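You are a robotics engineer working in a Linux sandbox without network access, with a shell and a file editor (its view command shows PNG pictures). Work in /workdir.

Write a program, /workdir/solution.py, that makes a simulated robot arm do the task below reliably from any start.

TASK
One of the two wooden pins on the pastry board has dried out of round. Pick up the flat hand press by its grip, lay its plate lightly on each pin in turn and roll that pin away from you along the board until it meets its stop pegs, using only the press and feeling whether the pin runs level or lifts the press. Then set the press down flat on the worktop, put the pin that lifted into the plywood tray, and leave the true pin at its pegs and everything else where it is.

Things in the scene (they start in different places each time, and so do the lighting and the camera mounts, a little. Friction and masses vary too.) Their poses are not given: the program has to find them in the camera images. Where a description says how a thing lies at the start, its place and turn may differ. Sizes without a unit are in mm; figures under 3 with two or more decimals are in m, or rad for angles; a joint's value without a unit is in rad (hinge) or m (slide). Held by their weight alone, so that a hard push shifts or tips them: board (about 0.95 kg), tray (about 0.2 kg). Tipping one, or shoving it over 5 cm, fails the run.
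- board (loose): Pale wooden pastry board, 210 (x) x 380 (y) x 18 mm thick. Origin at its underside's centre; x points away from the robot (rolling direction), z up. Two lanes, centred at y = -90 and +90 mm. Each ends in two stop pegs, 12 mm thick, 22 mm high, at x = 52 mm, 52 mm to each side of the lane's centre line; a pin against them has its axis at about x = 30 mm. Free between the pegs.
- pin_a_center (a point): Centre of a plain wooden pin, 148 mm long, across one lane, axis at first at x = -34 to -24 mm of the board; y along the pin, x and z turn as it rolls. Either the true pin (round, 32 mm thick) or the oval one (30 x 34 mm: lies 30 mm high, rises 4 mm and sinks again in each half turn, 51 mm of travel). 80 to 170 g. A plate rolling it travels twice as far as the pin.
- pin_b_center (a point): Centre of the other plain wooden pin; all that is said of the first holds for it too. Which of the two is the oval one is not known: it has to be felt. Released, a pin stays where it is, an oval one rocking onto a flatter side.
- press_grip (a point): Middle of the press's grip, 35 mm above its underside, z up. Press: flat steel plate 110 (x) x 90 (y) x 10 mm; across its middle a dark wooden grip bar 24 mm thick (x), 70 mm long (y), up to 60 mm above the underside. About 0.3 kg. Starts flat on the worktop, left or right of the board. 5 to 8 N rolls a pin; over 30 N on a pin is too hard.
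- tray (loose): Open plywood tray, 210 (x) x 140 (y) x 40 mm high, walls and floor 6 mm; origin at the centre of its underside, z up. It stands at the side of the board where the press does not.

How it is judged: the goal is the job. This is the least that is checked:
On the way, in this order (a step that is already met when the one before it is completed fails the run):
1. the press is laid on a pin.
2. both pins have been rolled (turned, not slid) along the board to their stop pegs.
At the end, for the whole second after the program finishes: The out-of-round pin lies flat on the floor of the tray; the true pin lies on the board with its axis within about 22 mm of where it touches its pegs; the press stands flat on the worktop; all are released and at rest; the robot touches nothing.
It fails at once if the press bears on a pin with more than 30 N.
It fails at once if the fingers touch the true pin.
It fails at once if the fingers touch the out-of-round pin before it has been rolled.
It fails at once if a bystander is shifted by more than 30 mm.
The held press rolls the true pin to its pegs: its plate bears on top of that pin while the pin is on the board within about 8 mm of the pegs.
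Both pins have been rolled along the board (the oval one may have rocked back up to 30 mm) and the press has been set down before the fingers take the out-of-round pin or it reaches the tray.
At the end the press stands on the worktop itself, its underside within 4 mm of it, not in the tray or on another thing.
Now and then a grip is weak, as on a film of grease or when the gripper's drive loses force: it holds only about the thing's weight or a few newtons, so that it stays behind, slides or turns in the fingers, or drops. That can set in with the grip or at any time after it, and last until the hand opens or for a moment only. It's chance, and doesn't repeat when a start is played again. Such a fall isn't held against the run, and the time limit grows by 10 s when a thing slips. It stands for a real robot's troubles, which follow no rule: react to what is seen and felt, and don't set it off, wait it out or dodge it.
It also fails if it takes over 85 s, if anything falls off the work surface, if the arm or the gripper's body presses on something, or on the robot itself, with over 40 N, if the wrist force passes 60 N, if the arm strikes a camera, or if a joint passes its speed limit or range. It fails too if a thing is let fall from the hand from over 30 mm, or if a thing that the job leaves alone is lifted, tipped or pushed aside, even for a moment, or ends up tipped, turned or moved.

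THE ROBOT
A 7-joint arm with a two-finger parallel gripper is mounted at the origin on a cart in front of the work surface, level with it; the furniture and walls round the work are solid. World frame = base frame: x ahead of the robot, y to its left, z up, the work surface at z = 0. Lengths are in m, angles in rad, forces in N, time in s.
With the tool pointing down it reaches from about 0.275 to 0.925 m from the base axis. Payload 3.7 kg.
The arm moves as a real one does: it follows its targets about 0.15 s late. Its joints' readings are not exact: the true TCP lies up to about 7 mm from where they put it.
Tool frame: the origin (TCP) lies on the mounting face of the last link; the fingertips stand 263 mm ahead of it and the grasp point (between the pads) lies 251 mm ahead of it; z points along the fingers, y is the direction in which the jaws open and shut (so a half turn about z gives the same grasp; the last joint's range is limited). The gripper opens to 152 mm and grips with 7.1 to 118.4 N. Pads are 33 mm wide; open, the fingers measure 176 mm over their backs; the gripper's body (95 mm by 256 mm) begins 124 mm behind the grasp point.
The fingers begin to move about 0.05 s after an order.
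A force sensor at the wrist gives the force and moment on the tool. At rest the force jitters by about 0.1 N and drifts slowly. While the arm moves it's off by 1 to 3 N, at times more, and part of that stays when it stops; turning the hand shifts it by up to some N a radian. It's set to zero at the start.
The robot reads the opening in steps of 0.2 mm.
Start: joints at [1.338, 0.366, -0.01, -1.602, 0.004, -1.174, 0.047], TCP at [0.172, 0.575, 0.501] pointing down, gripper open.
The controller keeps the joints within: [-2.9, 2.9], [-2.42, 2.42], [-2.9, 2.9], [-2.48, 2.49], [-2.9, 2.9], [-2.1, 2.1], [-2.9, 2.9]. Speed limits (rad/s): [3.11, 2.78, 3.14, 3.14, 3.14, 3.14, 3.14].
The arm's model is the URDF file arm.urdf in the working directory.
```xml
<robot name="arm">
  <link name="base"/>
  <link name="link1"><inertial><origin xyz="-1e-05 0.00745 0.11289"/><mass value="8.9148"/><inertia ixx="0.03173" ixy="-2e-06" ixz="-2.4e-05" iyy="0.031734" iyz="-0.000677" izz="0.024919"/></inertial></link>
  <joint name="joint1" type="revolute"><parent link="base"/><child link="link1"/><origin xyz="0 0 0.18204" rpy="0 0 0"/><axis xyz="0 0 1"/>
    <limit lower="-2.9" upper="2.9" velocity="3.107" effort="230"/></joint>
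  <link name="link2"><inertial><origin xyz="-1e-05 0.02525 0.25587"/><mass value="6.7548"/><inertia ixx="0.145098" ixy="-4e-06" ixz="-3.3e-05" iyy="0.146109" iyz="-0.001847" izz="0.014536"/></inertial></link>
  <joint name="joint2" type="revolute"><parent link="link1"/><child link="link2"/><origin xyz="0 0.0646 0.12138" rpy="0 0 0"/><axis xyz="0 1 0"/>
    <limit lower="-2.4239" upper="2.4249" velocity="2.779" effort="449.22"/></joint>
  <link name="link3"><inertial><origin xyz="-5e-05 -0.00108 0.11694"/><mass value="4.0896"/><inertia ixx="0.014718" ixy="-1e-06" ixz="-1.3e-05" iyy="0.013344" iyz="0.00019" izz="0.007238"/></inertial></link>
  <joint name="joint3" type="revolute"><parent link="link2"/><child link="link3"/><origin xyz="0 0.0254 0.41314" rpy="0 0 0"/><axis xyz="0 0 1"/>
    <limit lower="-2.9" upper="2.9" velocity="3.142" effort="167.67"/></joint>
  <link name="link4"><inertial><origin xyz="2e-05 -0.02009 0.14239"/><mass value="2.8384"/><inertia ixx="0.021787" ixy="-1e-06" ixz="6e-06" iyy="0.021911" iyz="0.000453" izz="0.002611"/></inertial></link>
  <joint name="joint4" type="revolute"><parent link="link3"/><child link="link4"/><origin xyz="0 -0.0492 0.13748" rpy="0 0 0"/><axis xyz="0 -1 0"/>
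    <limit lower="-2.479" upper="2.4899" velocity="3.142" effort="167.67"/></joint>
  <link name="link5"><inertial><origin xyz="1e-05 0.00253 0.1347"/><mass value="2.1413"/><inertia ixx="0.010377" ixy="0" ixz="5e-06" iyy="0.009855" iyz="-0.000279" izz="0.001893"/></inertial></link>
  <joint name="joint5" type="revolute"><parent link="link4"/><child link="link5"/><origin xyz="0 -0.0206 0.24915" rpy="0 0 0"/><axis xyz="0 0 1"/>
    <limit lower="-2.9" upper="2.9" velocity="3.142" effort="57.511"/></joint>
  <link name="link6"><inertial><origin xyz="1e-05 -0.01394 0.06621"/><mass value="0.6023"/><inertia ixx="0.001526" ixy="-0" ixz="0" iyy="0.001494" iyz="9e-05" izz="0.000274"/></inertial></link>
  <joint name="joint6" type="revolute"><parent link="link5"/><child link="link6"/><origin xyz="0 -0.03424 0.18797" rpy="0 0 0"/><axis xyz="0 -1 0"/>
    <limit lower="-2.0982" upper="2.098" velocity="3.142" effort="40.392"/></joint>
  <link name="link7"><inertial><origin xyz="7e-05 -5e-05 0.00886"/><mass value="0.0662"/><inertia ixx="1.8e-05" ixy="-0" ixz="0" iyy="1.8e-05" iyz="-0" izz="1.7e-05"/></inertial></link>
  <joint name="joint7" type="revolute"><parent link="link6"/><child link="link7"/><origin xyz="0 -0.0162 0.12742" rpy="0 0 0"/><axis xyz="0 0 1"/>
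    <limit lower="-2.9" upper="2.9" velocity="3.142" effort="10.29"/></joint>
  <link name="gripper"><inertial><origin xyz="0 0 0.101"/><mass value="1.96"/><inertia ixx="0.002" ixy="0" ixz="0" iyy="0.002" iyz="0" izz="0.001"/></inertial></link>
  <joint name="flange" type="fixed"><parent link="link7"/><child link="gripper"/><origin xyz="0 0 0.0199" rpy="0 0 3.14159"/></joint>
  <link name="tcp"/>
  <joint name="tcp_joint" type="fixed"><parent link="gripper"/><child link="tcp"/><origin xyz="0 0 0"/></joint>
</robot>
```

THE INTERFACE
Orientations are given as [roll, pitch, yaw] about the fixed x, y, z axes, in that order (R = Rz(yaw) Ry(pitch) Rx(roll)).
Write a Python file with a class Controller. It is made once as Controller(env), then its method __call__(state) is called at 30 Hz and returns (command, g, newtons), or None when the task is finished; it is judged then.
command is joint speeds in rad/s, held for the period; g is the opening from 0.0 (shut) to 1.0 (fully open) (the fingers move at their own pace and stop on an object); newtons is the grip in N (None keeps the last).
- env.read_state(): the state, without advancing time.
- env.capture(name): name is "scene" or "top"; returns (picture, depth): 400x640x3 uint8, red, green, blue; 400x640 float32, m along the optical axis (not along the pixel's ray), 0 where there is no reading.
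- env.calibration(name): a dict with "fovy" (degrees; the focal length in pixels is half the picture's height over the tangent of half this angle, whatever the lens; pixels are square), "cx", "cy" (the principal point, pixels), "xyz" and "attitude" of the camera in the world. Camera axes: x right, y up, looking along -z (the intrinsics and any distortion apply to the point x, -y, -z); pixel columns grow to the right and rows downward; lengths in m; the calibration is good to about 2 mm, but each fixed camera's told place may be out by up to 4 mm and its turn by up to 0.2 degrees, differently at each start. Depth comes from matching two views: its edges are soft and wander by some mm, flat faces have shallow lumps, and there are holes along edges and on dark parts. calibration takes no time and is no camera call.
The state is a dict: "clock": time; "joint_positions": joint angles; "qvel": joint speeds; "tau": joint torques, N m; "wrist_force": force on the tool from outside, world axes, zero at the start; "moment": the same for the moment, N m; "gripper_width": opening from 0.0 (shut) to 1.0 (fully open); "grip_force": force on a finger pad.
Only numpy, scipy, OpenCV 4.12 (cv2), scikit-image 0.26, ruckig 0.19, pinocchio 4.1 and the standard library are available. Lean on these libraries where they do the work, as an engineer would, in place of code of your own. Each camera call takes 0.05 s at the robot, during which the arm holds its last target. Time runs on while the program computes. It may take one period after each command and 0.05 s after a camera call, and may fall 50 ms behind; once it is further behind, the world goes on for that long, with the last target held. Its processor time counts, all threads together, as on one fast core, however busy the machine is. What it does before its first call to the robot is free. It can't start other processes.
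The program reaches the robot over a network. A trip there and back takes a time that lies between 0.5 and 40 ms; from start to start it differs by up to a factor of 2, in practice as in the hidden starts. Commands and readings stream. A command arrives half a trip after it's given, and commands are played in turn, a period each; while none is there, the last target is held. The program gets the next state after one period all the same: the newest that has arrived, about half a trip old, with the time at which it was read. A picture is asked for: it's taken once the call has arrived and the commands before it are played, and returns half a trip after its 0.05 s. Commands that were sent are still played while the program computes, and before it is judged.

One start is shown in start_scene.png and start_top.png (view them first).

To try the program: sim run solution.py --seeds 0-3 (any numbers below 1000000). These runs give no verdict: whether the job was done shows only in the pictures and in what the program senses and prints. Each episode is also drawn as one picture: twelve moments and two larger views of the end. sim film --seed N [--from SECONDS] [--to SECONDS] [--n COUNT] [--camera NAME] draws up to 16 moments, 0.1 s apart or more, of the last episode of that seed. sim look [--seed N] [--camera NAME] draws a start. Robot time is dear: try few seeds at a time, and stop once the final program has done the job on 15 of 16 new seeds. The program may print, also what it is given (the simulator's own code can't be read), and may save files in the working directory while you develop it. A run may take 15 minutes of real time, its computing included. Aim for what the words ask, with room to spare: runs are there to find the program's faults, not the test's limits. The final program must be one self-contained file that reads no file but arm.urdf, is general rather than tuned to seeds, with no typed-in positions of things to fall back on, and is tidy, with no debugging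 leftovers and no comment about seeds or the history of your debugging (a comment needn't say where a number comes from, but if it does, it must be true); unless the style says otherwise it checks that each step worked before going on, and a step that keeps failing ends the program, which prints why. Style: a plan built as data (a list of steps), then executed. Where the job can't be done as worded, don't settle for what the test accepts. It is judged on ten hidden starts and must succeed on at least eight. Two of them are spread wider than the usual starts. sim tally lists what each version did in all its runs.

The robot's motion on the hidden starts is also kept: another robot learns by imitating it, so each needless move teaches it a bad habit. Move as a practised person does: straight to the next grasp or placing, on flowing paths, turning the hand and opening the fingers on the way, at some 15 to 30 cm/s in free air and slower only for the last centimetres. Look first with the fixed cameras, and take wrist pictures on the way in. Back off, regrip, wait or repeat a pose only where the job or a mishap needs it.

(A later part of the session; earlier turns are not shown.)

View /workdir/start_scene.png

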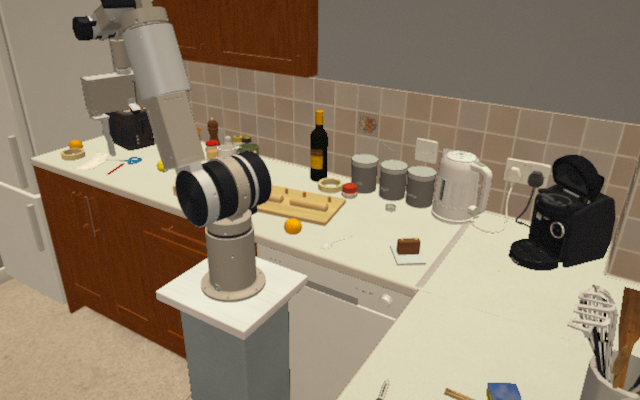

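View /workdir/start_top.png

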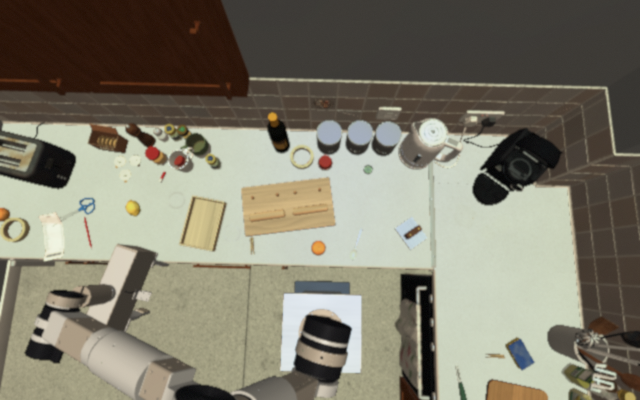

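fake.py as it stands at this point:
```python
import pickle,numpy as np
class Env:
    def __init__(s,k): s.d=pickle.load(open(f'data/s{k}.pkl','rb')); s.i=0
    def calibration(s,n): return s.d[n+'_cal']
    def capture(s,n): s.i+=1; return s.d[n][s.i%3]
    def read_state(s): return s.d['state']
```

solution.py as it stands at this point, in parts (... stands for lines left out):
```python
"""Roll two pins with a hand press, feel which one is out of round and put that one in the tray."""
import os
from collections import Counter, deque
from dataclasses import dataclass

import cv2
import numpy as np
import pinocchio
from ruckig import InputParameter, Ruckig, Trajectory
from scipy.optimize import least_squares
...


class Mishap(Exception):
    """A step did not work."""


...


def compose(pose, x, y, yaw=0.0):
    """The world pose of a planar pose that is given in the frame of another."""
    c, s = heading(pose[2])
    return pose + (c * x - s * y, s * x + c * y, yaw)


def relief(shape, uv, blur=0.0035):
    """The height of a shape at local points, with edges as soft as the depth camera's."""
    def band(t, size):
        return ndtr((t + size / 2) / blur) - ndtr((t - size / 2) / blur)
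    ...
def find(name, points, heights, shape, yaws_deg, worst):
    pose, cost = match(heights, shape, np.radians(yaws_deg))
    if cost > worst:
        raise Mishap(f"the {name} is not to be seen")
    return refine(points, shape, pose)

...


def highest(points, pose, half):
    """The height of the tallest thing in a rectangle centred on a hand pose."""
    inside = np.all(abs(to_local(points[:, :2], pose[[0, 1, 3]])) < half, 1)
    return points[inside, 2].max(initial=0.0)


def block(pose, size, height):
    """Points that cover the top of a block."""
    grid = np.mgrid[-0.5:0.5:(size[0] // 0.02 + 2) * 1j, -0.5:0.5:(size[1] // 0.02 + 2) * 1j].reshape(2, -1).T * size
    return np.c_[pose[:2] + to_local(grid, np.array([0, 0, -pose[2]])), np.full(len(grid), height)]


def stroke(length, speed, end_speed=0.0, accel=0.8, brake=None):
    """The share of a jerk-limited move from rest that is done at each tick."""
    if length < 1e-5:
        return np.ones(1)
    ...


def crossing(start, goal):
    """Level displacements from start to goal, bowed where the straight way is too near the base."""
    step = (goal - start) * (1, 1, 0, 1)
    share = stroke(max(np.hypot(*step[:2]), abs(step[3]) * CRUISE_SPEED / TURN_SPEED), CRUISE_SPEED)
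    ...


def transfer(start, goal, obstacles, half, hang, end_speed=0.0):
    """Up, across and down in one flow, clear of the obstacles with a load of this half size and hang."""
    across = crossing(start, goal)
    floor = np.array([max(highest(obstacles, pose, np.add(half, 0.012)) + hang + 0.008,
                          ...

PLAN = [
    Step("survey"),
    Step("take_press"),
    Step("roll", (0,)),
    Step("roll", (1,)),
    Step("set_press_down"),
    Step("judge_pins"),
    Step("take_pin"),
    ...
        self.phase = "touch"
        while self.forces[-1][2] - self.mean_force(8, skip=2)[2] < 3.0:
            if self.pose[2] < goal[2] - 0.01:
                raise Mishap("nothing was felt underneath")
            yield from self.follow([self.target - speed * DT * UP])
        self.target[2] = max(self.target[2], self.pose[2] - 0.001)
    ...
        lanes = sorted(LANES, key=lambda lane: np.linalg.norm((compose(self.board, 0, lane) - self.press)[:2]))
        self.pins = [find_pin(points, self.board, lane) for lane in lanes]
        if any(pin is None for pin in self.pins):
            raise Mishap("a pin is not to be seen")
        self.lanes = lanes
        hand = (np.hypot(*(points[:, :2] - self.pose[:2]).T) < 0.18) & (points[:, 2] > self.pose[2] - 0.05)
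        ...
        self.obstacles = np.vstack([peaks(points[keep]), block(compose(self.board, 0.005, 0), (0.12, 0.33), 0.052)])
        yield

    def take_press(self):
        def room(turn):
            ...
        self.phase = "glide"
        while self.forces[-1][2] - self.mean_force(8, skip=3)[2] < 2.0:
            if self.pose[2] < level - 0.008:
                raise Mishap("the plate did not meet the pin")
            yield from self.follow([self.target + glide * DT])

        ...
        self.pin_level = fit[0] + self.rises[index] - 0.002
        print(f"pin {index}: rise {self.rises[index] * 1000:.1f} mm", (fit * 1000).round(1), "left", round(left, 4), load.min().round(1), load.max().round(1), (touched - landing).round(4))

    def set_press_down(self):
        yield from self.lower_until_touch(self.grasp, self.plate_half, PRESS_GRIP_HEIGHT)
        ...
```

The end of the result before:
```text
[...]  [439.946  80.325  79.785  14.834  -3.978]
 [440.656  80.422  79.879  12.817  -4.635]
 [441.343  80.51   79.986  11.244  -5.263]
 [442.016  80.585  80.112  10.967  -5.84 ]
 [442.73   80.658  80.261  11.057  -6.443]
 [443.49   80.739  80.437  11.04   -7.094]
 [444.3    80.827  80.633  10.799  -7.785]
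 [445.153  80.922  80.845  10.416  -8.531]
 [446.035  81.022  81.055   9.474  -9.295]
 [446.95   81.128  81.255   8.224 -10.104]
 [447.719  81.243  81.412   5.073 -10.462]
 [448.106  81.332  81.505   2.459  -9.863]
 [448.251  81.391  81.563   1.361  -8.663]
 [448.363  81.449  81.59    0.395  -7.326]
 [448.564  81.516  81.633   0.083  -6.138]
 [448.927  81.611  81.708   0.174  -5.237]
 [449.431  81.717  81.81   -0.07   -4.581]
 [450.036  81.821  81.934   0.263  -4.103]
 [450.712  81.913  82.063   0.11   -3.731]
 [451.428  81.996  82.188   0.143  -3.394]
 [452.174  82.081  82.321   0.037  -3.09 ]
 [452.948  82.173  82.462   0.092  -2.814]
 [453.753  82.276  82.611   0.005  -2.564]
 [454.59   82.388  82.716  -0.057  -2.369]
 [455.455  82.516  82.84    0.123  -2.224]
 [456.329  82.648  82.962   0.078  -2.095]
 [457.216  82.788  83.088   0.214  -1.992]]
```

```bash
cd /workdir; cat > sim1d.py <<'E'
import numpy as np
from scipy.optimize import differential_evolution
DT=1/30
def run(p,N=160,seed=0,vmax=26.,full=False,known=False):
    r=np.random.default_rng(seed)
    oval=np.arange(N)%2==0;K=r.uniform(10,18,N);B=K*r.uniform(.075,.12,N);M=.05;off=r.uniform(.1,.5,N);kc=np.exp(r.uniform(np.log(18),np.log(120),N))
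    tilt=r.normal(-.003,.008,N);ph=r.normal(0,1.5,N);d=r.integers(22,32,N);bump=r.normal(0,.15,N)
    h=1/210;z=np.full(N,0.)+r.uniform(0,.13,N);v=np.full(N,-4.);s=np.zeros(N);x=np.zeros(N)
    lag=d*h+B/K
    zc=z-off-4*lag;hist=[zc+4*h*(40-i) for i in range(40)];xh=[13*lag-13*h*(40-i) for i in range(40)];xc=13*lag
    mean=np.zeros((N,4));mean[:,2]=p['m0'];cov=np.tile(np.diag(np.square([p['s0'],p['st'],p['sr'],p['ss']])),(N,1,1))
    if known: mean[:,2]=4*oval;cov[:,2,2]=.5**2
    on=np.zeros(N,bool);x0=np.zeros(N);sink=np.full(N,.33+p['F']/13);sp=np.full(N,13.);F=np.zeros(N);Fs=[];idx=np.arange(N)
    def basis(t):return np.c_[np.ones(N),t,(1-np.cos(t/16))/2,np.sin(t/16)/2]
    for k in range(int(120/vmax*30)+10):
        load=F+r.normal(0,.25,N);new=~on&(load>2);x0[new]=x[new];mean[new,0]=z[new]+load[new]/p['kc'];on|=new
        t=x-x0;y=z+load/p['kc'];b=basis(t);inn=y-(b*mean).sum(1);up=on&((load>1)|(inn<0))
        cov[on]+=np.diag(np.square([p['q0'],0,p['qr'],p['qr']]))
        Pb=np.einsum('nij,nj->ni',cov,b);g=Pb/((Pb*b).sum(1)+p['R']**2)[:,None]*up[:,None]
        mean+=g*inn[:,None];cov-=g[:,:,None]*Pb[:,None,:]
        e=np.clip(p['F']-load,-10,10)*on;sink+=p['ki']*DT*e/13
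        sp=np.where(on,np.minimum(sp+p['acc']*DT,vmax),sp)
        nz=np.where(on,(basis(t+sp*p['lead'])*mean).sum(1)-sink-p['kp']*e/13,zc-4*DT)
        for j in range(7):
            hist.append(zc+(nz-zc)*(j+1)/7);xh.append(xc+sp*h*(j+1));H=np.array(hist[-40:])[-d,idx];X=np.array(xh[-40:])[-d,idx]
            dx=(X-x)*h/(B/K);x+=dx;c=F>.5;s=np.where(c,s+dx,s-oval*np.clip(((s+50)%100.5-50),-1,1)*40*h)
            surf=np.where(oval,2*(1-np.cos((s+ph)/16)),0)+tilt*x+bump*np.sin(np.minimum(x,12)/12*np.pi/2)-.15
            a=-(K*(z-H-off)+B*v);pen=surf-z
            v=np.where(pen>0,(v+h/M*(-K*(z-H-off)+kc*pen))/(1+h/M*(B+kc*h)),(v+h/M*(-K*(z-H-off)))/(1+h/M*B));z=z+v*h;F=np.maximum(kc*(surf-z),0)
        zc=nz;xc=xc+sp*DT;Fs.append(np.where(on,F,np.nan))
    Fs=np.array(Fs)
    if full:return Fs,oval
    return np.nanmean((Fs[6:]-p['F'])**2)+np.mean(np.maximum(3.5-np.nanmin(Fs,0),0)**2)*2
P0=dict(F=7.5,m0=2,s0=.2,st=.008,sr=2,ss=.1,kc=100,q0=.03,qr=.04,R=.12,ki=1.2,kp=0.01,lead=.2,acc=20)
def rep(p,**k):
    Fs,o=run(p,400,1,full=True,**k)
    for m in(o,~o):print('  min',np.percentile(np.nanmin(Fs[:,m],0),[0,5,50]).round(1),'max',np.percentile(np.nanmax(Fs[:,m],0),[50,95,100]).round(1),'rms',np.sqrt(np.nanmean((Fs[:,m]-p['F'])**2)).round(2))
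if __name__=='__main__':
    from scipy.optimize import minimize
    rep(P0);keys=['m0','s0','st','sr','ss','kc','q0','qr','ki','kp','lead'];P0['kp']=.1
    f=lambda x:run({**P0,**dict(zip(keys,np.exp(x)))})
    r=minimize(f,np.log([P0[k] for k in keys]),method='Powell',bounds=[(np.log(P0[k])-2.5,np.log(P0[k])+2.5) for k in keys],options=dict(maxfev=700,xtol=.1))
    p={**P0,**dict(zip(keys,np.exp(r.x)))};print({k:round(float(v),4) for k,v in p.items()},r.fun);rep(p);rep(p,known=True);rep(p,vmax=20);rep(p,vmax=32)
E
time OMP_NUM_THREADS=1 python3 sim1d.py
```

```text
  min [2.1 3.2 4.9] max [10.6 13.6 16.2] rms 1.77
  min [1.3 2.9 4.9] max [ 9.6 13.8 17. ] rms 1.02
{'F': 7.5, 'm0': 0.434, 's0': 2.2818, 'st': 0.0351, 'sr': 4.3133, 'ss': 0.0083, 'kc': 116.467, 'q0': 0.1078, 'qr': 0.3366, 'R': 0.12, 'ki': 3.0402, 'kp': 0.3057, 'lead': 0.2671, 'acc': 20.0} 0.6661113033555228
  min [3.3 4.1 5.9] max [10.3 13.6 16.2] rms 0.91
  min [1.5 3.1 5.3] max [ 9.9 13.9 17. ] rms 0.72
  min [1.9 3.3 5.3] max [ 9.7 13.5 16.1] rms 0.79
  min [1.6 3.3 5.4] max [ 9.9 14.  17. ] rms 0.67
  min [3.3 4.2 6. ] max [10.2 13.6 16.2] rms 0.72
  min [1.5 3.1 5.4] max [ 9.9 13.9 17. ] rms 0.61
  min [3.3 4.  5.8] max [10.3 13.6 16.2] rms 1.06
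  min [1.5 3.1 5.3] max [ 9.9 13.9 17. ] rms 0.82

real	1m2.706s
user	1m2.136s
sys	0m0.071s
```

```bash
cd /workdir; python3 - <<'E'
from sim1d import *
for ch in (dict(),dict(kp=.15,ki=2),dict(kp=0,ki=2),dict(kp=.15,ki=1.2,q0=.05,qr=.1)):
    p={**dict(F=7.5,m0=1.5,s0=1,st=.02,sr=3,ss=.01,kc=100,q0=.08,qr=.2,R=.12,ki=2.5,kp=.25,lead=.25,acc=20),**ch};print(ch);rep(p)
E
cp solution.py v2.py; cat > solution.py <<'E'
"""Roll two pins with a hand press, feel which one is out of round and put that one in the tray.

The job is the list PLAN. After a mishap the robot steps aside, looks again and goes through the
list once more, skipping what is done.

A planar pose is (x, y, yaw). A hand pose is (x, y, z, yaw, tilt x, tilt y): the grasp point, the
heading of the jaws and a rotation vector that leans the hand away from pointing straight down.
"""
import os
from collections import Counter, deque
from dataclasses import dataclass
from typing import Callable

import cv2
import numpy as np
import pinocchio
from ruckig import InputParameter, Ruckig, Trajectory
from scipy.optimize import least_squares
from scipy.spatial import KDTree
from scipy.spatial.transform import Rotation
from scipy.special import ndtr

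DT = 1 / 30
UP = np.array([0, 0, 1.0, 0, 0, 0])

# The robot.
GRASP_POINT = 0.251
FINGERTIP = 0.012
FINGER_HALF = np.array([0.012, 0.017])
FULL_OPENING = 0.152
BODY_ABOVE = 0.124
BODY_HALF = np.array([0.128, 0.0475])
WRIST_RANGE = 2.75
JOINT_SPEED = 2.2
SERVO_STIFFNESS = 13e3
SERVO_SLACK = 0.0003
CONTACT_STIFFNESS = 100e3

# The things. A shape is a list of boxes (x, y, size x, size y, added height), outline first.
BOARD_TOP = 0.018
LANES = (-0.09, 0.09)
PIN_START = -0.029
PIN_STOP = 0.030
PIN_RADIUS = 0.016
OVAL_HEIGHT = 0.030
OVAL_RISE = 0.004
TRAY_FLOOR = 0.006
PIN = [(0, 0, 0.028, 0.148, 0.028)]
BARE_BOARD = [(0, 0, 0.21, 0.38, BOARD_TOP)]
BOARD = BARE_BOARD + [(PIN_START, y, *PIN[0][2:]) for y in LANES]
TRAY = ([(0, 0, 0.21, 0.14, TRAY_FLOOR)]
        + [(x, 0, 0.006, 0.14, 0.034) for x in (-0.102, 0.102)]
        + [(0, y, 0.198, 0.006, 0.034) for y in (-0.067, 0.067)])
PRESS = [(0, 0, 0.11, 0.09, 0.01), (0, 0, 0.024, 0.07, 0.05)]

# The part of the worktop that is searched.
CELL = 0.005
MAP_LOW = np.array([0.24, -0.75])
MAP_HIGH = np.array([0.86, 0.75])

# Handling.
CRUISE_SPEED = 0.28
TURN_SPEED = 1.6
TOUCH_SPEED = 0.008
PRESS_HANG = 0.030
PIN_HANG = 0.018
PIN_GRIP_FORCE = 25.0
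ROLL_FORCE = 7.5
ROLL_SPEED = 0.026
GLIDE_SPEED = 0.014
GLIDE_SINK = 0.004
FLARE = 3.4
MAX_TRIES = 3


@dataclass(frozen=True)
class PressGrasp:
    turn: float
    width: float
    force: float
    plate_half: tuple


# Across the bar a light grip is enough, and it yields before a pin is pressed too hard.
# Over the bar's ends only friction keeps the plate level, but the gripper's body lies the other way.
ACROSS_BAR = PressGrasp(0.0, 0.024, 12.0, (0.055, 0.045))
OVER_ENDS = PressGrasp(np.pi / 2, 0.07, 60.0, (0.045, 0.055))


class Mishap(Exception):
    """A step did not work."""


class Impasse(Exception):
    """The job cannot be finished."""


# ---------------------------------------------------------------- geometry

def heading(yaw):
    return np.array([np.cos(yaw), np.sin(yaw)])


def to_local(points, pose):
    """The x and y of world points in the frame of a planar pose."""
    c, s = heading(pose[2])
    return (points[..., :2] - pose[:2]) @ np.array([[c, -s], [s, c]])


def compose(pose, x, y, yaw=0.0):
    """The world pose of a planar pose that is given in the frame of another."""
    c, s = heading(pose[2])
    return pose + (c * x - s * y, s * x + c * y, yaw)


def lifted(pose, z, tilt=(0.0, 0.0)):
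    return np.array([pose[0], pose[1], z, pose[2], *tilt])


def planar(pose):
    return pose[[0, 1, 3]]


def attitude(pose):
    return pinocchio.exp3(np.r_[pose[4:], 0]) @ pinocchio.exp3(np.array([0, 0, pose[3]]))


def within(shape, uv, margin):
    return np.all(abs(uv) < np.array(shape[0][2:4]) / 2 + margin, -1)


def block(pose, size, height):
    """Points that cover the top of a block."""
    xs, ys = (np.linspace(-side / 2, side / 2, int(side / 0.02) + 2) for side in size)
    return np.array([(*compose(pose, x, y)[:2], height) for x in xs for y in ys])


def highest(points, pose, half):
    """The height of the tallest thing in a rectangle centred on a hand pose."""
    return points[np.all(abs(to_local(points, planar(pose))) < half, 1), 2].max(initial=0.0)


def room(points, pose, half, above):
    """The gap from the nearest point to an upright box on the hand that begins above the grasp point."""
    beside = np.maximum(abs(to_local(points, planar(pose))) - half, 0)
    return np.maximum(np.hypot(*beside.T), pose[2] + above - points[:, 2]).min(initial=1.0)


# ---------------------------------------------------------------- seeing

def look(env, frames):
    """Points (x, y, z, brightness) from the top camera, with the worktop at z = 0 and brightness 1."""
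    cal = env.calibration("top")
    pictures, depths = zip(*(env.capture("top") for _ in range(frames)))
    depth = (np.sum(depths, 0) / np.maximum(np.count_nonzero(depths, 0), 1)).astype(np.float32)
    window = np.ones((3, 3), np.uint8)
    spread = cv2.dilate(depth, window) - cv2.erode(np.where(depth > 0, depth, depth.max()), window)
    v, u = np.nonzero((depth > 0) & (spread < 0.08))
    focal = depth.shape[0] / 2 / np.tan(np.radians(cal["fovy"]) / 2)
    rays = np.c_[(u - cal["cx"]) / focal, (cal["cy"] - v) / focal, -np.ones(len(u))]
    rays = rays @ Rotation.from_euler("xyz", cal["attitude"]).as_matrix().T * depth[v, u, None]
    eye = np.asarray(cal["xyz"])
    points = eye + rays
    keep = np.all((points > (*MAP_LOW, -0.03)) & (points < (*MAP_HIGH, 0.36)), 1)
    z, basis = points[keep, 2], np.c_[points[keep, :2], np.ones(keep.sum())]
    plane = np.array([0, 0, np.median(z[z < 0.025])])
    for tolerance in (0.008, 0.005, 0.005):
        flat = np.flatnonzero(abs(z - basis @ plane) < tolerance)[::5]
        plane = np.linalg.lstsq(basis[flat], z[flat], rcond=None)[0]
    brightness = pictures[0][v[keep], u[keep]].mean(1)
    return np.c_[eye + rays[keep] * (eye[2] / (eye[2] - basis @ plane))[:, None],
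                 brightness / np.median(brightness[flat])]


def height_map(points):
    shape = np.round((MAP_HIGH - MAP_LOW) / CELL).astype(int)
    cells = np.ravel_multi_index(((points[:, :2] - MAP_LOW) / CELL).astype(int).T, shape, mode="clip")
    total, count = (
        cv2.GaussianBlur(np.bincount(cells, w, shape.prod()).reshape(shape).astype(np.float32), (0, 0), 0.6)
        for w in (np.minimum(points[:, 2], 0.08), None))
    return total / (count + 1e-4)


def peaks(points):
    """Thin a cloud down to the highest point in each small cell."""
    points = points[np.argsort(-points[:, 2]), :3]
    cells = ((points[:, :2] - MAP_LOW) / 0.008).astype(int)
    return points[np.unique(cells @ (1000, 1), return_index=True)[1]]


def relief(shape, uv, blur=0.0035):
    """The height of a shape at local points, with edges as soft as the depth camera's."""
    def band(t, size):
        return ndtr((t + size / 2) / blur) - ndtr((t - size / 2) / blur)
    return sum(dz * band(uv[..., 0] - x, sx) * band(uv[..., 1] - y, sy) for x, y, sx, sy, dz in shape)


def robust_fit(residuals, guess, scale):
    return least_squares(residuals, guess, loss="soft_l1", f_scale=0.004, x_scale=scale, xtol=1e-4, ftol=1e-4).x


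def refine(points, shape, pose, base=0.0):
    """Fit the planar pose of a shape that stands at height base to the points round it."""
    near = points[within(shape, to_local(points, pose), 0.015) & (points[:, 2] < 0.09)]
    if len(near) < 30:
        return pose
    return robust_fit(lambda p: base + relief(shape, to_local(near, p)) - near[:, 2], pose, [1, 1, 8])


def find(name, points, shape, yaws_deg, worst):
    """The planar pose at which a shape best explains the heights; it may leave the share worst unexplained."""
    n = int(np.hypot(*shape[0][2:4]) / 2 / CELL) + 4
    grid = np.stack(np.mgrid[-n:n + 1, -n:n + 1], -1) * CELL
    heights = np.pad(height_map(points), n)
    best = None
    for yaw in np.radians(yaws_deg):
        uv = to_local(grid, np.array([0, 0, yaw]))
        mask = within(shape, uv, 0.012).astype(np.float32)
        template = relief(shape, uv, 0.005).astype(np.float32) * mask
        cost = cv2.matchTemplate(heights, template, cv2.TM_SQDIFF, mask=mask) / (template ** 2).sum()
        cell = np.unravel_index(cost.argmin(), cost.shape)
        if cost[cell] < worst:
            worst, best = cost[cell], np.r_[MAP_LOW + (np.array(cell) + 0.5) * CELL, yaw]
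    if best is None:
        raise Mishap(f"the {name} is not to be seen")
    return refine(points, shape, best)


def find_pin_in_lane(points, board, lane):
    """The planar pose of a lane's pin in the board's frame, or None if too little of it is in view."""
    local = np.c_[to_local(points, board), points[:, 2]]
    top = local[np.all(abs(local - (0, lane, BOARD_TOP + 0.031)) < (0.105, 0.08, 0.008), 1)]
    if len(top) < 50:
        return None
    return refine(local, PIN, np.array([np.median(top[:, 0]), lane, 0.0]), BOARD_TOP)


def find_fallen_press(points):
    """The pose, in the form of a hand pose, of the underside of a press that may lean on something."""
    dark = points[(points[:, 3] < 0.5) & (points[:, 2] > 0.042) & (points[:, 2] < 0.14), :3]
    bar = dark[max(KDTree(dark).query_ball_point(dark, 0.042), key=len, default=[])]
    if len(bar) < 25:
        raise Mishap("the press is not to be seen")
    centre = bar.mean(0)
    across = np.linalg.svd(bar[:, :2] - centre[:2], full_matrices=False)[2][1]
    pose = np.array([*centre[:2], centre[2] - 0.055, np.arctan2(across[1], across[0]), 0, 0])

    def misfit(pose, points):
        local = (points[:, :3] - pose[:3]) @ attitude(pose)
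        return local[:, 2] - relief(PRESS, local[:, :2])

    for margin in (-0.016, -0.008, -0.005, -0.005):
        local = (points[:, :3] - pose[:3]) @ attitude(pose)
        near = points[within(PRESS, local[:, :2], margin) & (local[:, 2] < 0.08)]
        pose = robust_fit(lambda p: misfit(p, near), pose, [1, 1, 1, 20, 20, 20])
    if np.median(abs(misfit(pose, near))) > 0.006 or np.hypot(*pose[4:]) > 0.6:
        raise Mishap("the press does not lie so that it can be taken")
    return pose


def find_fallen_pin(points, board, tray):
    """The pose, in the form of a hand pose, of the underside of a pin that may lean on something."""
    flat = points.copy()
    flat[:, 2] -= relief(BARE_BOARD, to_local(points, board)) + relief(TRAY, to_local(points, tray), 0.005)
    flat[:, 2] = np.clip(flat[:, 2], 0, 0.03)
    pose = find("fallen pin", flat, PIN, range(-90, 90, 10), 0.6)
    uv = to_local(points, pose)
    ridge = np.all(abs(uv) < (0.007, 0.06), 1)
    slope, top = np.polyfit(uv[ridge, 1], points[ridge, 2], 1)
    return lifted(pose, top - OVAL_HEIGHT + 0.001, np.arctan(slope) * heading(pose[2]))


# ---------------------------------------------------------------- moving

class Arm:
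    """Kinematics of the grasp point, with the third joint left alone."""
    JOINTS = [0, 1, 3, 4, 5, 6]
    JAWS_ALONG_X = np.array([[0, 1, 0], [1, 0, 0], [0, 0, -1.0]])

    def __init__(self):
        beside = os.path.join(os.path.dirname(globals().get("__file__", "")), "arm.urdf")
        self.model = pinocchio.buildModelFromUrdf(beside if os.path.exists(beside) else "arm.urdf")
        tcp = self.model.frames[self.model.getFrameId("tcp")]
        placement = tcp.placement * pinocchio.SE3(np.eye(3), np.array([0, 0, GRASP_POINT]))
        self.frame = self.model.addFrame(
            pinocchio.Frame("grasp", tcp.parentJoint, placement, pinocchio.FrameType.OP_FRAME))
        self.data = self.model.createData()

    def placement(self, q):
        pinocchio.framesForwardKinematics(self.model, self.data, q)
        return self.data.oMf[self.frame].copy()

    def pose(self, q):
        """The hand pose at these joint angles, without its tilt."""
        placement = self.placement(q)
        return np.r_[placement.translation, np.arctan2(placement.rotation[1, 1], placement.rotation[0, 1]), 0, 0]

    def solve(self, q, pose):
        """Joint angles near q for a hand pose."""
        rotation = attitude(pose) @ self.JAWS_ALONG_X
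        q = q.copy()
        for _ in range(2):
            now = self.placement(q)
            error = np.r_[pose[:3] - now.translation, pinocchio.log3(rotation @ now.rotation.T)]
            jacobian = pinocchio.computeFrameJacobian(
                self.model, self.data, q, self.frame, pinocchio.LOCAL_WORLD_ALIGNED)
            q[self.JOINTS] += np.linalg.solve(jacobian[:, self.JOINTS], error)
        return np.clip(q, self.model.lowerPositionLimit + 0.02, self.model.upperPositionLimit - 0.02)


def stroke(length, speed, end_speed=0.0, accel=0.8, brake=0.8):
    """The share of a jerk-limited move from rest that is done at each tick."""
    if length < 1e-5:
        return np.ones(1)
    move = InputParameter(1)
    move.target_position, move.target_velocity = [length], [end_speed]
    move.max_velocity, move.max_jerk = [speed], [5 * accel]
    move.max_acceleration, move.min_acceleration = [accel], [-brake]
    trajectory = Trajectory(1)
    Ruckig(1).calculate(move, trajectory)
    times = np.arange(trajectory.duration, 0, -DT)[::-1]
    return np.array([trajectory.at_time(t)[0][0] for t in times]) / length


def overlay(strokes):
    """Add up strokes, each (first tick, displacement at each tick), into one flowing move."""
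    ticks = np.arange(max(first + len(offsets) for first, offsets in strokes))
    return sum(offsets[np.clip(ticks - first, 0, len(offsets) - 1)] * (ticks >= first)[:, None]
               for first, offsets in strokes)


def crossing(start, goal):
    """Level displacements from start to goal, bowed where the straight way is too near the base."""
    step = (goal - start) * (1 - UP)
    share = stroke(max(np.hypot(*step[:2]), np.linalg.norm(step[3:]) * CRUISE_SPEED / TURN_SPEED), CRUISE_SPEED)
    offsets = np.outer(share, step)
    radii = np.hypot(*(start + offsets)[:, :2].T)
    outward = (start + offsets[radii.argmin()])[:2] / radii.min()
    bow = min(0.4, radii[0], radii[-1]) - radii.min()
    offsets[:, :2] += np.outer(4 * share * (1 - share) * max(bow, 0.0), outward)
    return offsets


def transfer(start, goal, obstacles, half, hang, end_speed=0.0):
    """Up, across and down in one flow, clear of the obstacles with a load of this half size and hang."""
    across = crossing(start, goal)
    floor = np.array([max(highest(obstacles, pose, np.add(half, 0.012)) + hang + 0.008,
                          highest(obstacles, pose, BODY_HALF + 0.012) - BODY_ABOVE + 0.015)
                      + max(half) * np.hypot(*pose[4:]) for pose in start + across])
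    for end in across[[0, -1]]:
        floor[np.hypot(*(across - end)[:, :2].T) + 0.05 * abs(across[:, 3] - end[3]) < 0.005] = -1
    top = max(floor.max() + 0.012, goal[2], min(start[2], goal[2] + 0.09))
    if top > start[2]:
        rise = (top - start[2]) * stroke(top - start[2], CRUISE_SPEED)
    else:
        rise = (top - start[2]) * np.sin(np.linspace(0, np.pi / 2, max(len(across), 20))) ** 2
    sink = (goal[2] - top) * stroke(top - goal[2], 0.2, end_speed, brake=0.35)
    ticks = np.arange(len(across))
    leave = max(np.searchsorted(np.maximum.accumulate(rise), floor - start[2]) - ticks)
    descend = max(leave + max(ticks - np.searchsorted(-sink, top - floor)), len(rise) - 6, 0)
    return start + overlay([(0, np.outer(rise, UP)), (leave, across), (descend, np.outer(sink, UP))])


# ---------------------------------------------------------------- feeling

def rolling_terms(travel):
    """What the height of a plate on a rolling pin is made of: level, tilt and an oval's wave in two phases."""
    angle = travel / PIN_RADIUS
    return np.array([np.ones_like(angle), travel, (1 - np.cos(angle)) / 2, np.sin(angle) / 2]).T


class PinFollower:
    """Keeps the plate bearing lightly on a rolling pin.

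    The arm is stiff and late, so a Kalman filter predicts the pin's height a little ahead
    and the force error only trims how far below that height the hand is sent.
    """
    LEAD_TIME = 0.25

    def __init__(self, level):
        self.mean = np.array([level, 0.0, 0.0015, 0.0])
        self.cov = np.diag(np.square([0.001, 0.02, 0.003, 0.0]))
        self.sink = SERVO_SLACK + ROLL_FORCE / SERVO_STIFFNESS

    def target_height(self, travel, height, load, speed):
        terms = rolling_terms(travel)
        self.cov += np.diag(np.square([0.00008, 0.0, 0.0002, 0.0002]))
        surprise = height - terms @ self.mean
        if load > 1.0 or surprise < 0:
            gain = self.cov @ terms / (terms @ self.cov @ terms + 0.00012 ** 2)
            self.mean += gain * surprise
            self.cov -= np.outer(gain, terms @ self.cov)
        shortfall = max(ROLL_FORCE - load, -10.0) / SERVO_STIFFNESS
        self.sink = np.clip(self.sink + 2.0 * DT * shortfall, -0.0005, 0.0016)
        return rolling_terms(travel + speed * self.LEAD_TIME) @ self.mean - self.sink - 0.15 * shortfall


@dataclass
class Pin:
    lane: float
    pose: np.ndarray
    rolled: bool = False
    ovalness: float = 0.5


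# ---------------------------------------------------------------- the plan

@dataclass(frozen=True)
class Step:
    action: str
    args: tuple = ()
    needed: Callable = lambda job: True


PLAN = [
    Step("survey", needed=lambda job: not job.pins),
    Step("take_press", needed=lambda job: job.holding != "press" and not (job.all_rolled and job.press_parked)),
    Step("roll", (0,), needed=lambda job: not job.pins[0].rolled),
    Step("roll", (1,), needed=lambda job: not job.pins[1].rolled),
    Step("set_press_down", needed=lambda job: job.holding == "press"),
    Step("pick_out_oval", needed=lambda job: job.oval is None),
    Step("take_oval", needed=lambda job: job.holding != "pin" and not job.oval_in_tray),
    Step("lay_oval_in_tray", needed=lambda job: job.holding == "pin"),
    Step("withdraw"),
]

RECOVERY = [
    Step("step_aside", needed=lambda job: bool(job.pins)),
    Step("look_again", needed=lambda job: bool(job.pins)),
]


class Controller:
    def __init__(self, env):
        cv2.setNumThreads(1)
        self.env = env
        self.arm = Arm()
        self.state = env.read_state()
        self.joints = np.array(self.state["joint_positions"])
        self.pose = self.arm.pose(self.joints)
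        self.target = self.pose.copy()
        self.motion = np.zeros(6)
        self.wrenches = deque(maxlen=11)
        self.opening, self.grip = FULL_OPENING, ACROSS_BAR.force
        self.holding, self.held_width, self.hang = None, 0.0, FINGERTIP
        self.board = self.tray = self.press = self.press_grasp = self.parking = None
        self.scenery = self.clutter = None
        self.pins = []
        self.press_parked = True
        self.oval = self.oval_pose = None
        self.oval_in_tray = False
        self.run = self.execute()

    def __call__(self, state):
        self.state = state
        self.pose = self.arm.pose(np.asarray(state["joint_positions"]))
        self.wrenches.append(np.r_[state["wrist_force"], state["moment"]])
        before = self.target
        if next(self.run, "finished") == "finished":
            return None
        self.motion = self.target - before
        speeds = (self.arm.solve(self.joints, self.target) - self.joints) / DT
        speeds /= max(1.0, abs(speeds).max() / JOINT_SPEED)
        self.joints += speeds * DT
        return speeds, self.opening / FULL_OPENING, self.grip

    def execute(self):
        steps, failures = deque(PLAN), Counter()
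        while steps:
            step = steps.popleft()
            if not step.needed(self):
                continue
            try:
                yield from getattr(self, step.action)(*step.args)
            except (Mishap, Impasse) as trouble:
                failures[step] += 1
                print(f"{self.state['clock']:.1f} s, {step.action}: {trouble}")
                yield from self.halt()
                if isinstance(trouble, Impasse) or failures[step] == MAX_TRIES:
                    print(f"Giving up at {step.action}: {trouble}")
                    return
                steps = deque(RECOVERY + PLAN)
        print("Done: the out-of-round pin is in the tray.")

    # ------------------------------------------------------------ what is known

    @property
    def width(self):
        return self.state["gripper_width"] * FULL_OPENING

    @property
    def grip_is_weak(self):
        return self.state["grip_force"] < 0.5 * self.grip

    @property
    def all_rolled(self):
        return all(pin.rolled for pin in self.pins)

    @property
    def recent_wrench(self):
        """The mean force and moment just before the last tenth of a second."""
        return np.mean(list(self.wrenches)[:8], 0)

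    def touches(self):
        """Whether the load has just met something underneath; the sensor is noisier at speed."""
        speed = np.linalg.norm(self.motion[:3]) / DT
        return self.wrenches[-1][2] - self.recent_wrench[2] > (2.0 if speed < 0.02 else 4.5)

    def obstacles(self):
        """Points on everything that stands on the worktop, wherever in their lanes the pins are."""
        parts = [self.scenery, block(compose(self.board, 0.005, 0), (0.12, 0.33), BOARD_TOP + 0.034)]
        if self.holding != "press":
            top = self.press + np.r_[attitude(self.press)[:, 2] * 0.06, 0, 0, 0]
            parts.append(block(planar(top), PRESS[1][2:4], top[2] + 0.006 + 0.035 * np.hypot(*top[4:])))
        if self.oval_pose is not None and self.holding != "pin":
            parts.append(block(planar(self.oval_pose), PIN[0][2:4], self.oval_pose[2] + 0.034))
        return np.vstack(parts)

    def locate_pins(self, points):
        """Update the pins that are in view in their lanes, and note those that are short of their pegs."""
        for pin in self.pins:
            if pin is self.oval:
                continue
            pose = find_pin_in_lane(points, self.board, pin.lane)
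            if pose is not None:
                pin.pose = pose
                pin.rolled &= bool(pose[0] > PIN_STOP - (0.025 if pin.ovalness >= 0.5 else 0.01))

    # ------------------------------------------------------------ primitives

    def wait(self, seconds):
        for _ in range(round(seconds / DT)):
            yield

    def move(self, pose):
        """Send the hand to a pose for one tick, watching the grip and the wrist."""
        if self.holding and self.width < self.held_width - 0.008:
            lost, self.holding = self.holding, None
            raise Mishap(f"the {lost} slipped out of the fingers")
        if np.linalg.norm(self.wrenches[-1][:3]) > 35 and pose[2] <= self.target[2]:
            raise Mishap("the hand ran into something")
        self.target = pose
        yield

    def follow(self, path, until=lambda: False):
        """Follow a path; returns whether it was cut short."""
        for pose in path:
            if until():
                return True
            yield from self.move(pose)
        return False

    def halt(self):
        """Come smoothly to rest, sinking no further."""
        motion = self.motion * (1 - UP) + max(self.motion[2], 0) * UP
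        self.target = self.target + max(self.pose[2] - self.target[2], 0) * UP
        for share in np.linspace(1, 0, 7)[1:-1]:
            self.target = self.target + share * motion
            yield

    def least_turning(self, *poses):
        """Give each of the next hand poses the half turn with which the wrist turns least."""
        def bearing(pose):
            return np.arctan2(pose[1], pose[0])

        def cost(turns):
            yaws = np.array([pose[3] for pose in poses]) + turns
            wrist = (self.joints[6] + np.array([bearing(pose) for pose in poses]) - bearing(self.target)
                     - (yaws - self.target[3]))
            turning = abs(np.diff(yaws, prepend=self.target[3])) @ (1, 2)[:len(poses)]
            return turning + 100 * max(0.0, abs(wrist).max() - WRIST_RANGE)

        turns = min(((np.array(index) - 3) * np.pi for index in np.ndindex(*[7] * len(poses))), key=cost)
        return [pose + (0, 0, 0, turn, 0, 0) for pose, turn in zip(poses, turns)]

    def reach(self, goal, opening):
        """Bring the empty hand to a grasp, setting the fingers once they are clear of the last thing."""
        half = FINGER_HALF + (max(opening, min(self.opening, 0.12)) / 2, 0)
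        path = transfer(self.target, goal, self.obstacles(), half, FINGERTIP)
        clear = min(np.argmax(path[:, 2]), len(path) // 2)
        yield from self.follow(path[:clear])
        self.opening = opening
        yield from self.follow(path[clear:])

    def close_on(self, name, width, force):
        """Shut the fingers on a thing and check its width and that the grip has force."""
        for _ in range(MAX_TRIES):
            self.opening, self.grip = 0.0, force
            widths = deque(maxlen=3)
            for tick in range(45):
                yield
                widths.append(self.width)
                if tick > 4 and np.ptp(widths) < 0.0005:
                    break
            if abs(self.width - width) > 0.007:
                yield from self.release(width + 0.03)
                raise Mishap(f"the fingers did not close on the {name}")
            if not self.grip_is_weak:
                self.holding, self.held_width = name, self.width
                return
            yield from self.release(width + 0.01)
        raise Mishap(f"the grip on the {name} stays weak")

    def release(self, opening, seconds=0.2):
        self.opening, self.holding = opening, None
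        yield from self.wait(seconds)

    def lay_down(self, goal, half):
        """Carry the load to goal and lower it until it is borne; returns how far above goal that was."""
        path = transfer(self.target, goal + 0.003 * UP, self.obstacles(), half, self.hang, TOUCH_SPEED)
        last = path[-1] - np.outer(np.arange(1, 0.014 / (TOUCH_SPEED * DT)), TOUCH_SPEED * DT * UP)

        def borne():
            return np.linalg.norm((self.pose - goal)[:3]) < 0.035 and self.motion[2] < 0 and self.touches()

        if not (yield from self.follow(np.vstack([path, last]), borne)):
            raise Mishap("nothing was felt underneath")
        self.target = self.target + max(self.pose[2] - 0.0005 - self.target[2], 0) * UP
        return self.pose[2] - goal[2]

    def land_on_pin(self, landing, ahead):
        """Lay the plate on a pin while it already moves ahead.

        A joint that reverses sticks for a moment and jolts the force. So the plate comes in on a
        slope, levelling out from slightly nose up, and every joint turns as it will in the roll.
        """
        glide = GLIDE_SPEED * ahead - GLIDE_SINK * UP
        slope = 0.028 * ahead - 0.022 * UP
        entry = landing - 0.7 * glide - slope
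        nose_up = FLARE * np.r_[0, 0, 0, 0, landing[1], -landing[0]] / np.hypot(*landing[:2])
        path = transfer(self.target, entry + 0.009 * nose_up, self.obstacles(), self.press_grasp.plate_half, self.hang)
        swoop = np.outer(stroke(np.linalg.norm(slope), 0.08, np.linalg.norm(glide), 0.3, 0.08), slope)
        first = max(len(path) - 9, 0)
        path = overlay([(0, path), (first, swoop)])
        path = np.vstack([path, path[-1] + np.outer(np.arange(1, 3.2 / DT), glide * DT)])
        path[first:] += np.outer(np.clip(path[first:, 2] - landing[2], -0.003, 0.009) - 0.009, nose_up)
        yield from self.follow(path[:first + 12])
        if not (yield from self.follow(path[first + 12:], self.touches)):
            raise Mishap("the plate did not meet the pin")

    def roll_to_pegs(self, ahead, length):
        """Roll the pin under the plate until the pegs hold it back.

        Returns whether they were felt, and rows of the plate's travel, its height, and the pitching
        moment per newton of load, which jumps when the pin stops turning freely.
        """
        unloaded, touched = self.recent_wrench, self.pose
        pitch_axis = np.cross((0, 0, 1), ahead[:3])
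        follower = PinFollower(touched[2])
        speed, trace = GLIDE_SPEED + 0.003, []
        while True:
            wrench = self.wrenches[-1] - unloaded
            load, travel = wrench[2], (self.pose - touched) @ ahead
            height = self.pose[2] + load / CONTACT_STIFFNESS
            if load > 1.0:
                trace.append((travel, height, wrench[3:] @ pitch_axis / load))
            left = length - travel
            levers = [row[2] for row in trace[-12:]]
            blocked = left < 0.02 and len(levers) == 12 and min(levers[-2:]) - np.median(levers[:7]) > 0.022
            if blocked or left < -0.014:
                return blocked, np.array(trace)
            if load > 24 or height < touched[2] - 0.016:
                raise Mishap("the plate does not ride on the pin")
            speed = min(speed + 0.02 * DT, ROLL_SPEED, max(0.02, 1.2 * left))
            pose = self.target + speed * DT * ahead
            pose[2] = follower.target_height(travel, height, load, speed)
            yield from self.move(pose)

    # ------------------------------------------------------------ steps

    def survey(self):
        points = look(self.env, 2)
        points = points[(np.hypot(*(points[:, :2] - self.pose[:2]).T) > 0.18) | (points[:, 2] < self.pose[2] - 0.05)]
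        self.board = find("board", points, BOARD, range(-42, 43, 6), 0.12)
        self.tray = find("tray", points, TRAY, range(-90, 90, 8), 0.5)
        press = find("press", points, PRESS, range(-90, 90, 15), 0.2)
        self.press = lifted(press, 0.0)
        self.scenery = peaks(points[(points[:, 2] > 0.014) & ~within(PRESS, to_local(points, press), 0.008)])
        self.clutter = self.scenery[~within(BOARD, to_local(self.scenery, self.board), 0.012)
                                    & ~within(TRAY, to_local(self.scenery, self.tray), 0.012)]
        lanes = sorted(LANES, key=lambda lane: np.hypot(*(compose(self.board, 0, lane) - press)[:2]))
        pins = [Pin(lane, find_pin_in_lane(points, self.board, lane)) for lane in lanes]
        if any(pin.pose is None for pin in pins):
            raise Mishap("a pin is not to be seen")
        self.pins = pins
        yield from ()

    def take_press(self):
        def poses(grasp):
            grip = self.press + np.r_[attitude(self.press)[:, 2] * PRESS_HANG, grasp.turn, 0, 0]
            return [grip] + [lifted(compose(self.board, 0.075, lane, grasp.turn), 0.048 + PRESS_HANG) for lane in LANES]

        grasp = max((ACROSS_BAR, OVER_ENDS), key=lambda grasp: min(
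            0.02, *(room(self.clutter, pose, BODY_HALF, BODY_ABOVE) for pose in poses(grasp))))
        grip, _ = self.least_turning(*poses(grasp)[:2])
        yield from self.reach(grip, grasp.width + 0.04)
        self.press_parked = False
        if self.parking is None:
            self.parking = planar(grip)
        yield from self.close_on("press", grasp.width, grasp.force)
        self.press_grasp, self.hang = grasp, PRESS_HANG + self.pose[2] - grip[2]

    def roll(self, index):
        pin, grasp = self.pins[index], self.press_grasp
        run = max(PIN_STOP - pin.pose[0], 0.0)
        ahead = np.r_[heading(self.board[2]), 0, 0, 0, 0]
        level = BOARD_TOP + OVAL_HEIGHT + OVAL_RISE / 4 + self.hang
        landing, = self.least_turning(lifted(compose(self.board, pin.pose[0] - run / 2, pin.lane, grasp.turn), level))
        yield from self.land_on_pin(landing, ahead)
        blocked, trace = yield from self.roll_to_pegs(ahead, 2 * run)
        if len(trace) < 12:
            raise Mishap("the plate lost the pin")

        travel, height, lever = trace[:-3].T
        slipped = height[-1] < height[0] - 0.003
        if len(trace) * ROLL_SPEED * DT > 0.08:
            rise = np.hypot(*np.linalg.lstsq(rolling_terms(travel), height, rcond=None)[0][2:])
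            print(f"The pin in lane {pin.lane:+.2f} lifted the press by {rise * 1000:.1f} mm.")
            pin.ovalness = 0.5 if slipped else min(rise / OVAL_RISE, 1.0)
        self.hang = height[-1] - BOARD_TOP - 2 * PIN_RADIUS + 0.0015 * pin.ovalness
        pin.rolled, pin.pose[0] = True, PIN_STOP - 0.009 * pin.ovalness
        print("DEV", blocked, round(2 * run - travel[-1], 4), round(height[0] - level, 4), round(self.hang, 4), np.linalg.lstsq(rolling_terms(travel), lever, rcond=None)[0].round(3))

        if grasp is ACROSS_BAR and (slipped or self.grip_is_weak):
            print("The press slid in the fingers: gripping it anew while the pin bears it.")
            self.target = self.target + (self.pose[2] + 0.001 - self.target[2]) * UP
            yield from self.release(grasp.width + 0.005)
            yield from self.close_on("press", grasp.width, grasp.force)
        if not blocked:
            raise Mishap("the pegs were not felt")

    def set_press_down(self):
        grasp = self.press_grasp
        goal, = self.least_turning(lifted(self.parking, self.hang))
        early = yield from self.lay_down(goal, grasp.plate_half)
        yield from self.release(grasp.width + 0.04, 0.1)
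        self.press = lifted(compose(self.parking, 0, 0, -grasp.turn), 0.0)
        if early > 0.008:
            raise Mishap("the press met something above the worktop")
        self.press_parked = True

    def pick_out_oval(self):
        self.locate_pins(look(self.env, 1))
        if not self.all_rolled:
            raise Mishap("a pin lies short of its pegs")
        true, oval = sorted(self.pins, key=lambda pin: pin.ovalness)
        if oval.ovalness - true.ovalness < 0.25:
            raise Impasse("the two pins felt alike")
        self.oval = oval
        self.oval_pose = lifted(compose(self.board, *oval.pose), BOARD_TOP)
        yield from ()

    def take_oval(self):
        true, = (pin for pin in self.pins if pin is not self.oval)
        beside = np.vstack([self.clutter, block(compose(self.board, *true.pose), (0.032, 0.148), 0.05)])
        axes, opening = attitude(self.oval_pose), 0.07
        grips = [self.oval_pose + np.r_[axes @ (0, along, PIN_HANG), 0, 0, 0] for along in (0, -0.02, 0.02, -0.04, 0.04)]
        grip = max(grips, key=lambda pose: min(0.015, room(beside, pose, BODY_HALF, BODY_ABOVE),
                                               room(beside, pose, FINGER_HALF + (opening / 2, 0), -FINGERTIP)))
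        # A little short of the pin, so that closing draws it off the pegs and does not shove the board.
        grip[:2] -= 0.003 * heading(self.board[2])
        grip, place = self.least_turning(grip, lifted(compose(self.tray, 0, 0, np.pi / 2), 0.0))
        self.off_centre = to_local(self.oval_pose, planar(grip))[1]
        yield from self.reach(grip, opening)
        yield from self.close_on("pin", 0.033, PIN_GRIP_FORCE)
        self.hang = PIN_HANG + self.pose[2] - grip[2]

    def lay_oval_in_tray(self):
        middle, = self.least_turning(lifted(compose(self.tray, 0, 0, np.pi / 2), TRAY_FLOOR + self.hang))
        goals = [lifted(compose(planar(middle), x, y - self.off_centre), middle[2])
                 for x in (0, -0.012, 0.012) for y in (0, -0.01, 0.01)]
        goal = max(goals, key=lambda pose: min(0.02, room(self.clutter, pose, BODY_HALF, BODY_ABOVE)))
        early = yield from self.lay_down(goal, (0.03, 0.076 + abs(self.off_centre)))
        yield from self.release(0.056)
        self.oval_pose = lifted(planar(goal), TRAY_FLOOR)
        if early > 0.008:
            raise Mishap("the pin met something above the tray's floor")
        self.oval_in_tray = True

    def withdraw(self):
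        lift = max(0.11 - self.target[2], 0.0)
        yield from self.follow(self.target + np.outer(stroke(lift, 0.2), lift * UP))
        yield from self.wait(0.2)

    def step_aside(self):
        """Swing out of the top camera's view of the board and of the place of the mishap."""
        bearing = np.arctan2(self.target[1], self.target[0])
        aside = np.copysign(min(max(abs(bearing), 0.1) + 0.85, 1.5), bearing)
        goal = np.array([*0.45 * heading(aside), 0.2, self.target[3] + aside - bearing, 0, 0])
        below = block(planar(self.target), (0.1, 0.1), 0.11)
        half, hang = ((0.08, 0.08), self.hang) if self.holding else ((0.07, 0.02), FINGERTIP)
        yield from self.follow(transfer(self.target, goal, np.vstack([self.obstacles(), below]), half, hang))

    def look_again(self):
        yield from self.wait(0.2)
        points = look(self.env, 2)
        points = points[points[:, 2] < 0.14]
        self.tray = refine(points, TRAY, self.tray)
        if len(self.clutter):
            gap, nearest = KDTree(self.clutter[:, :2]).query(points[:, :2], distance_upper_bound=0.012)
            new = np.isinf(gap)
            new[~new] = self.clutter[nearest[~new], 2] < 0.02
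            points = points[new]
        if self.holding != "press":
            if not self.press_parked:
                self.press = find_fallen_press(points)
                self.press_parked = self.press[2] < 0.004 and np.hypot(*self.press[4:]) < 0.05
                if self.press_parked:
                    self.press = lifted(planar(self.press), 0.0)
            points = points[~within(PRESS, to_local(points, planar(self.press)), 0.008)]
        self.board = refine(points[points[:, 2] < BOARD_TOP + 0.01], BARE_BOARD, self.board)
        if self.oval is None:
            self.locate_pins(points)
        elif self.holding != "pin":
            true, = (pin for pin in self.pins if pin is not self.oval)
            points = points[~within(PIN, to_local(points, compose(self.board, *true.pose)), 0.008)]
            pose = find_fallen_pin(points, self.board, self.tray)
            if np.hypot(*pose[4:]) < 0.08:
                pose = lifted(planar(pose), max(pose[2], 0.0))
            ends = np.array([compose(planar(pose), 0, y) for y in (-0.07, 0.07)])
            self.oval_in_tray = within(TRAY, to_local(ends, self.tray), 0).all() and pose[2] < TRAY_FLOOR + 0.008
            self.oval_pose = pose
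E
cat solution.py wrap.py > dev.py; python3 - <<'E'
from solution import *
import fake,time
for k in range(8):
    c=Controller(fake.Env(k));t=time.time();list(c.survey());print(k,c.board.round(3),c.tray.round(3),c.press.round(3),len(c.scenery),len(c.clutter),round(time.time()-t,2))
    P=look(c.env,2);gap,_=KDTree(c.clutter[:,:2]).query(P[:,:2],distance_upper_bound=.012);print('   ',find_fallen_press(P[np.isinf(gap)]).round(3))
E
```

```text
{}
  min [2.7 3.9 5.8] max [10.1 13.5 16.2] rms 0.89
  min [1.2 3.1 5. ] max [ 9.7 13.8 17. ] rms 0.81
{'kp': 0.15, 'ki': 2}
  min [2.7 4.  5.7] max [10.2 13.5 16.2] rms 0.99
  min [1.2 3.4 5.1] max [ 9.6 13.8 17. ] rms 0.87
{'kp': 0, 'ki': 2}
  min [2.7 3.9 5.7] max [10.2 13.4 16.2] rms 1.07
  min [1.3 3.4 5. ] max [ 9.6 13.8 17. ] rms 0.94
{'kp': 0.15, 'ki': 1.2, 'q0': 0.05, 'qr': 0.1}
  min [2.5 4.  5.5] max [10.2 13.5 16.2] rms 1.07
  min [1.2 3.2 5.1] max [ 9.7 13.8 17. ] rms 0.92
0 [ 0.531 -0.025 -0.186] [ 0.493 -0.332 -0.185] [ 0.359  0.368  0.    -1.659  0.     0.   ] 3722 2314 0.33
    [ 0.36   0.371  0.    -1.711  0.068 -0.044]
1 [0.498 0.082 0.16 ] [0.416 0.463 0.089] [ 0.413 -0.332  0.     0.786  0.     0.   ] 3989 2583 0.33
    [ 4.12e-01 -3.34e-01 -1.00e-03 -2.39e+00 -1.70e-02  1.90e-02]
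2 [ 0.511 -0.027 -0.098] [0.446 0.464 0.115] [ 0.551 -0.326  0.    -1.605  0.     0.   ] 3877 2476 0.32
    [ 5.510e-01 -3.270e-01  1.000e-03 -1.644e+00 -2.200e-02 -2.000e-02]
3 [0.516 0.006 0.044] [ 0.512  0.416 -0.192] [ 0.463 -0.298  0.    -1.536  0.     0.   ] 3875 2444 0.32
    [ 0.463 -0.299 -0.    -1.568 -0.042 -0.02 ]
4 [ 0.493 -0.016 -0.15 ] [ 0.512 -0.406  0.075] [0.491 0.386 0.    0.295 0.    0.   ] 3984 2539 0.33
    [ 0.492  0.386  0.001  0.27   0.044 -0.041]
5 [ 0.495 -0.073 -0.085] [0.615 0.32  0.026] [ 0.575 -0.37   0.    -0.498  0.     0.   ] 3933 2519 0.33
    [ 0.577 -0.371  0.002 -0.517 -0.037 -0.048]
6 [ 0.497  0.025 -0.054] [ 0.482 -0.305  0.045] [ 0.446  0.378  0.    -1.334  0.     0.   ] 3919 2532 0.33
    [0.445 0.379 0.    1.819 0.046 0.023]
7 [ 0.535 -0.02  -0.084] [ 0.483 -0.396 -0.118] [0.529 0.323 0.    0.962 0.    0.   ] 3915 2493 0.34
    [ 0.531  0.324  0.     1.003  0.046 -0.016]
```

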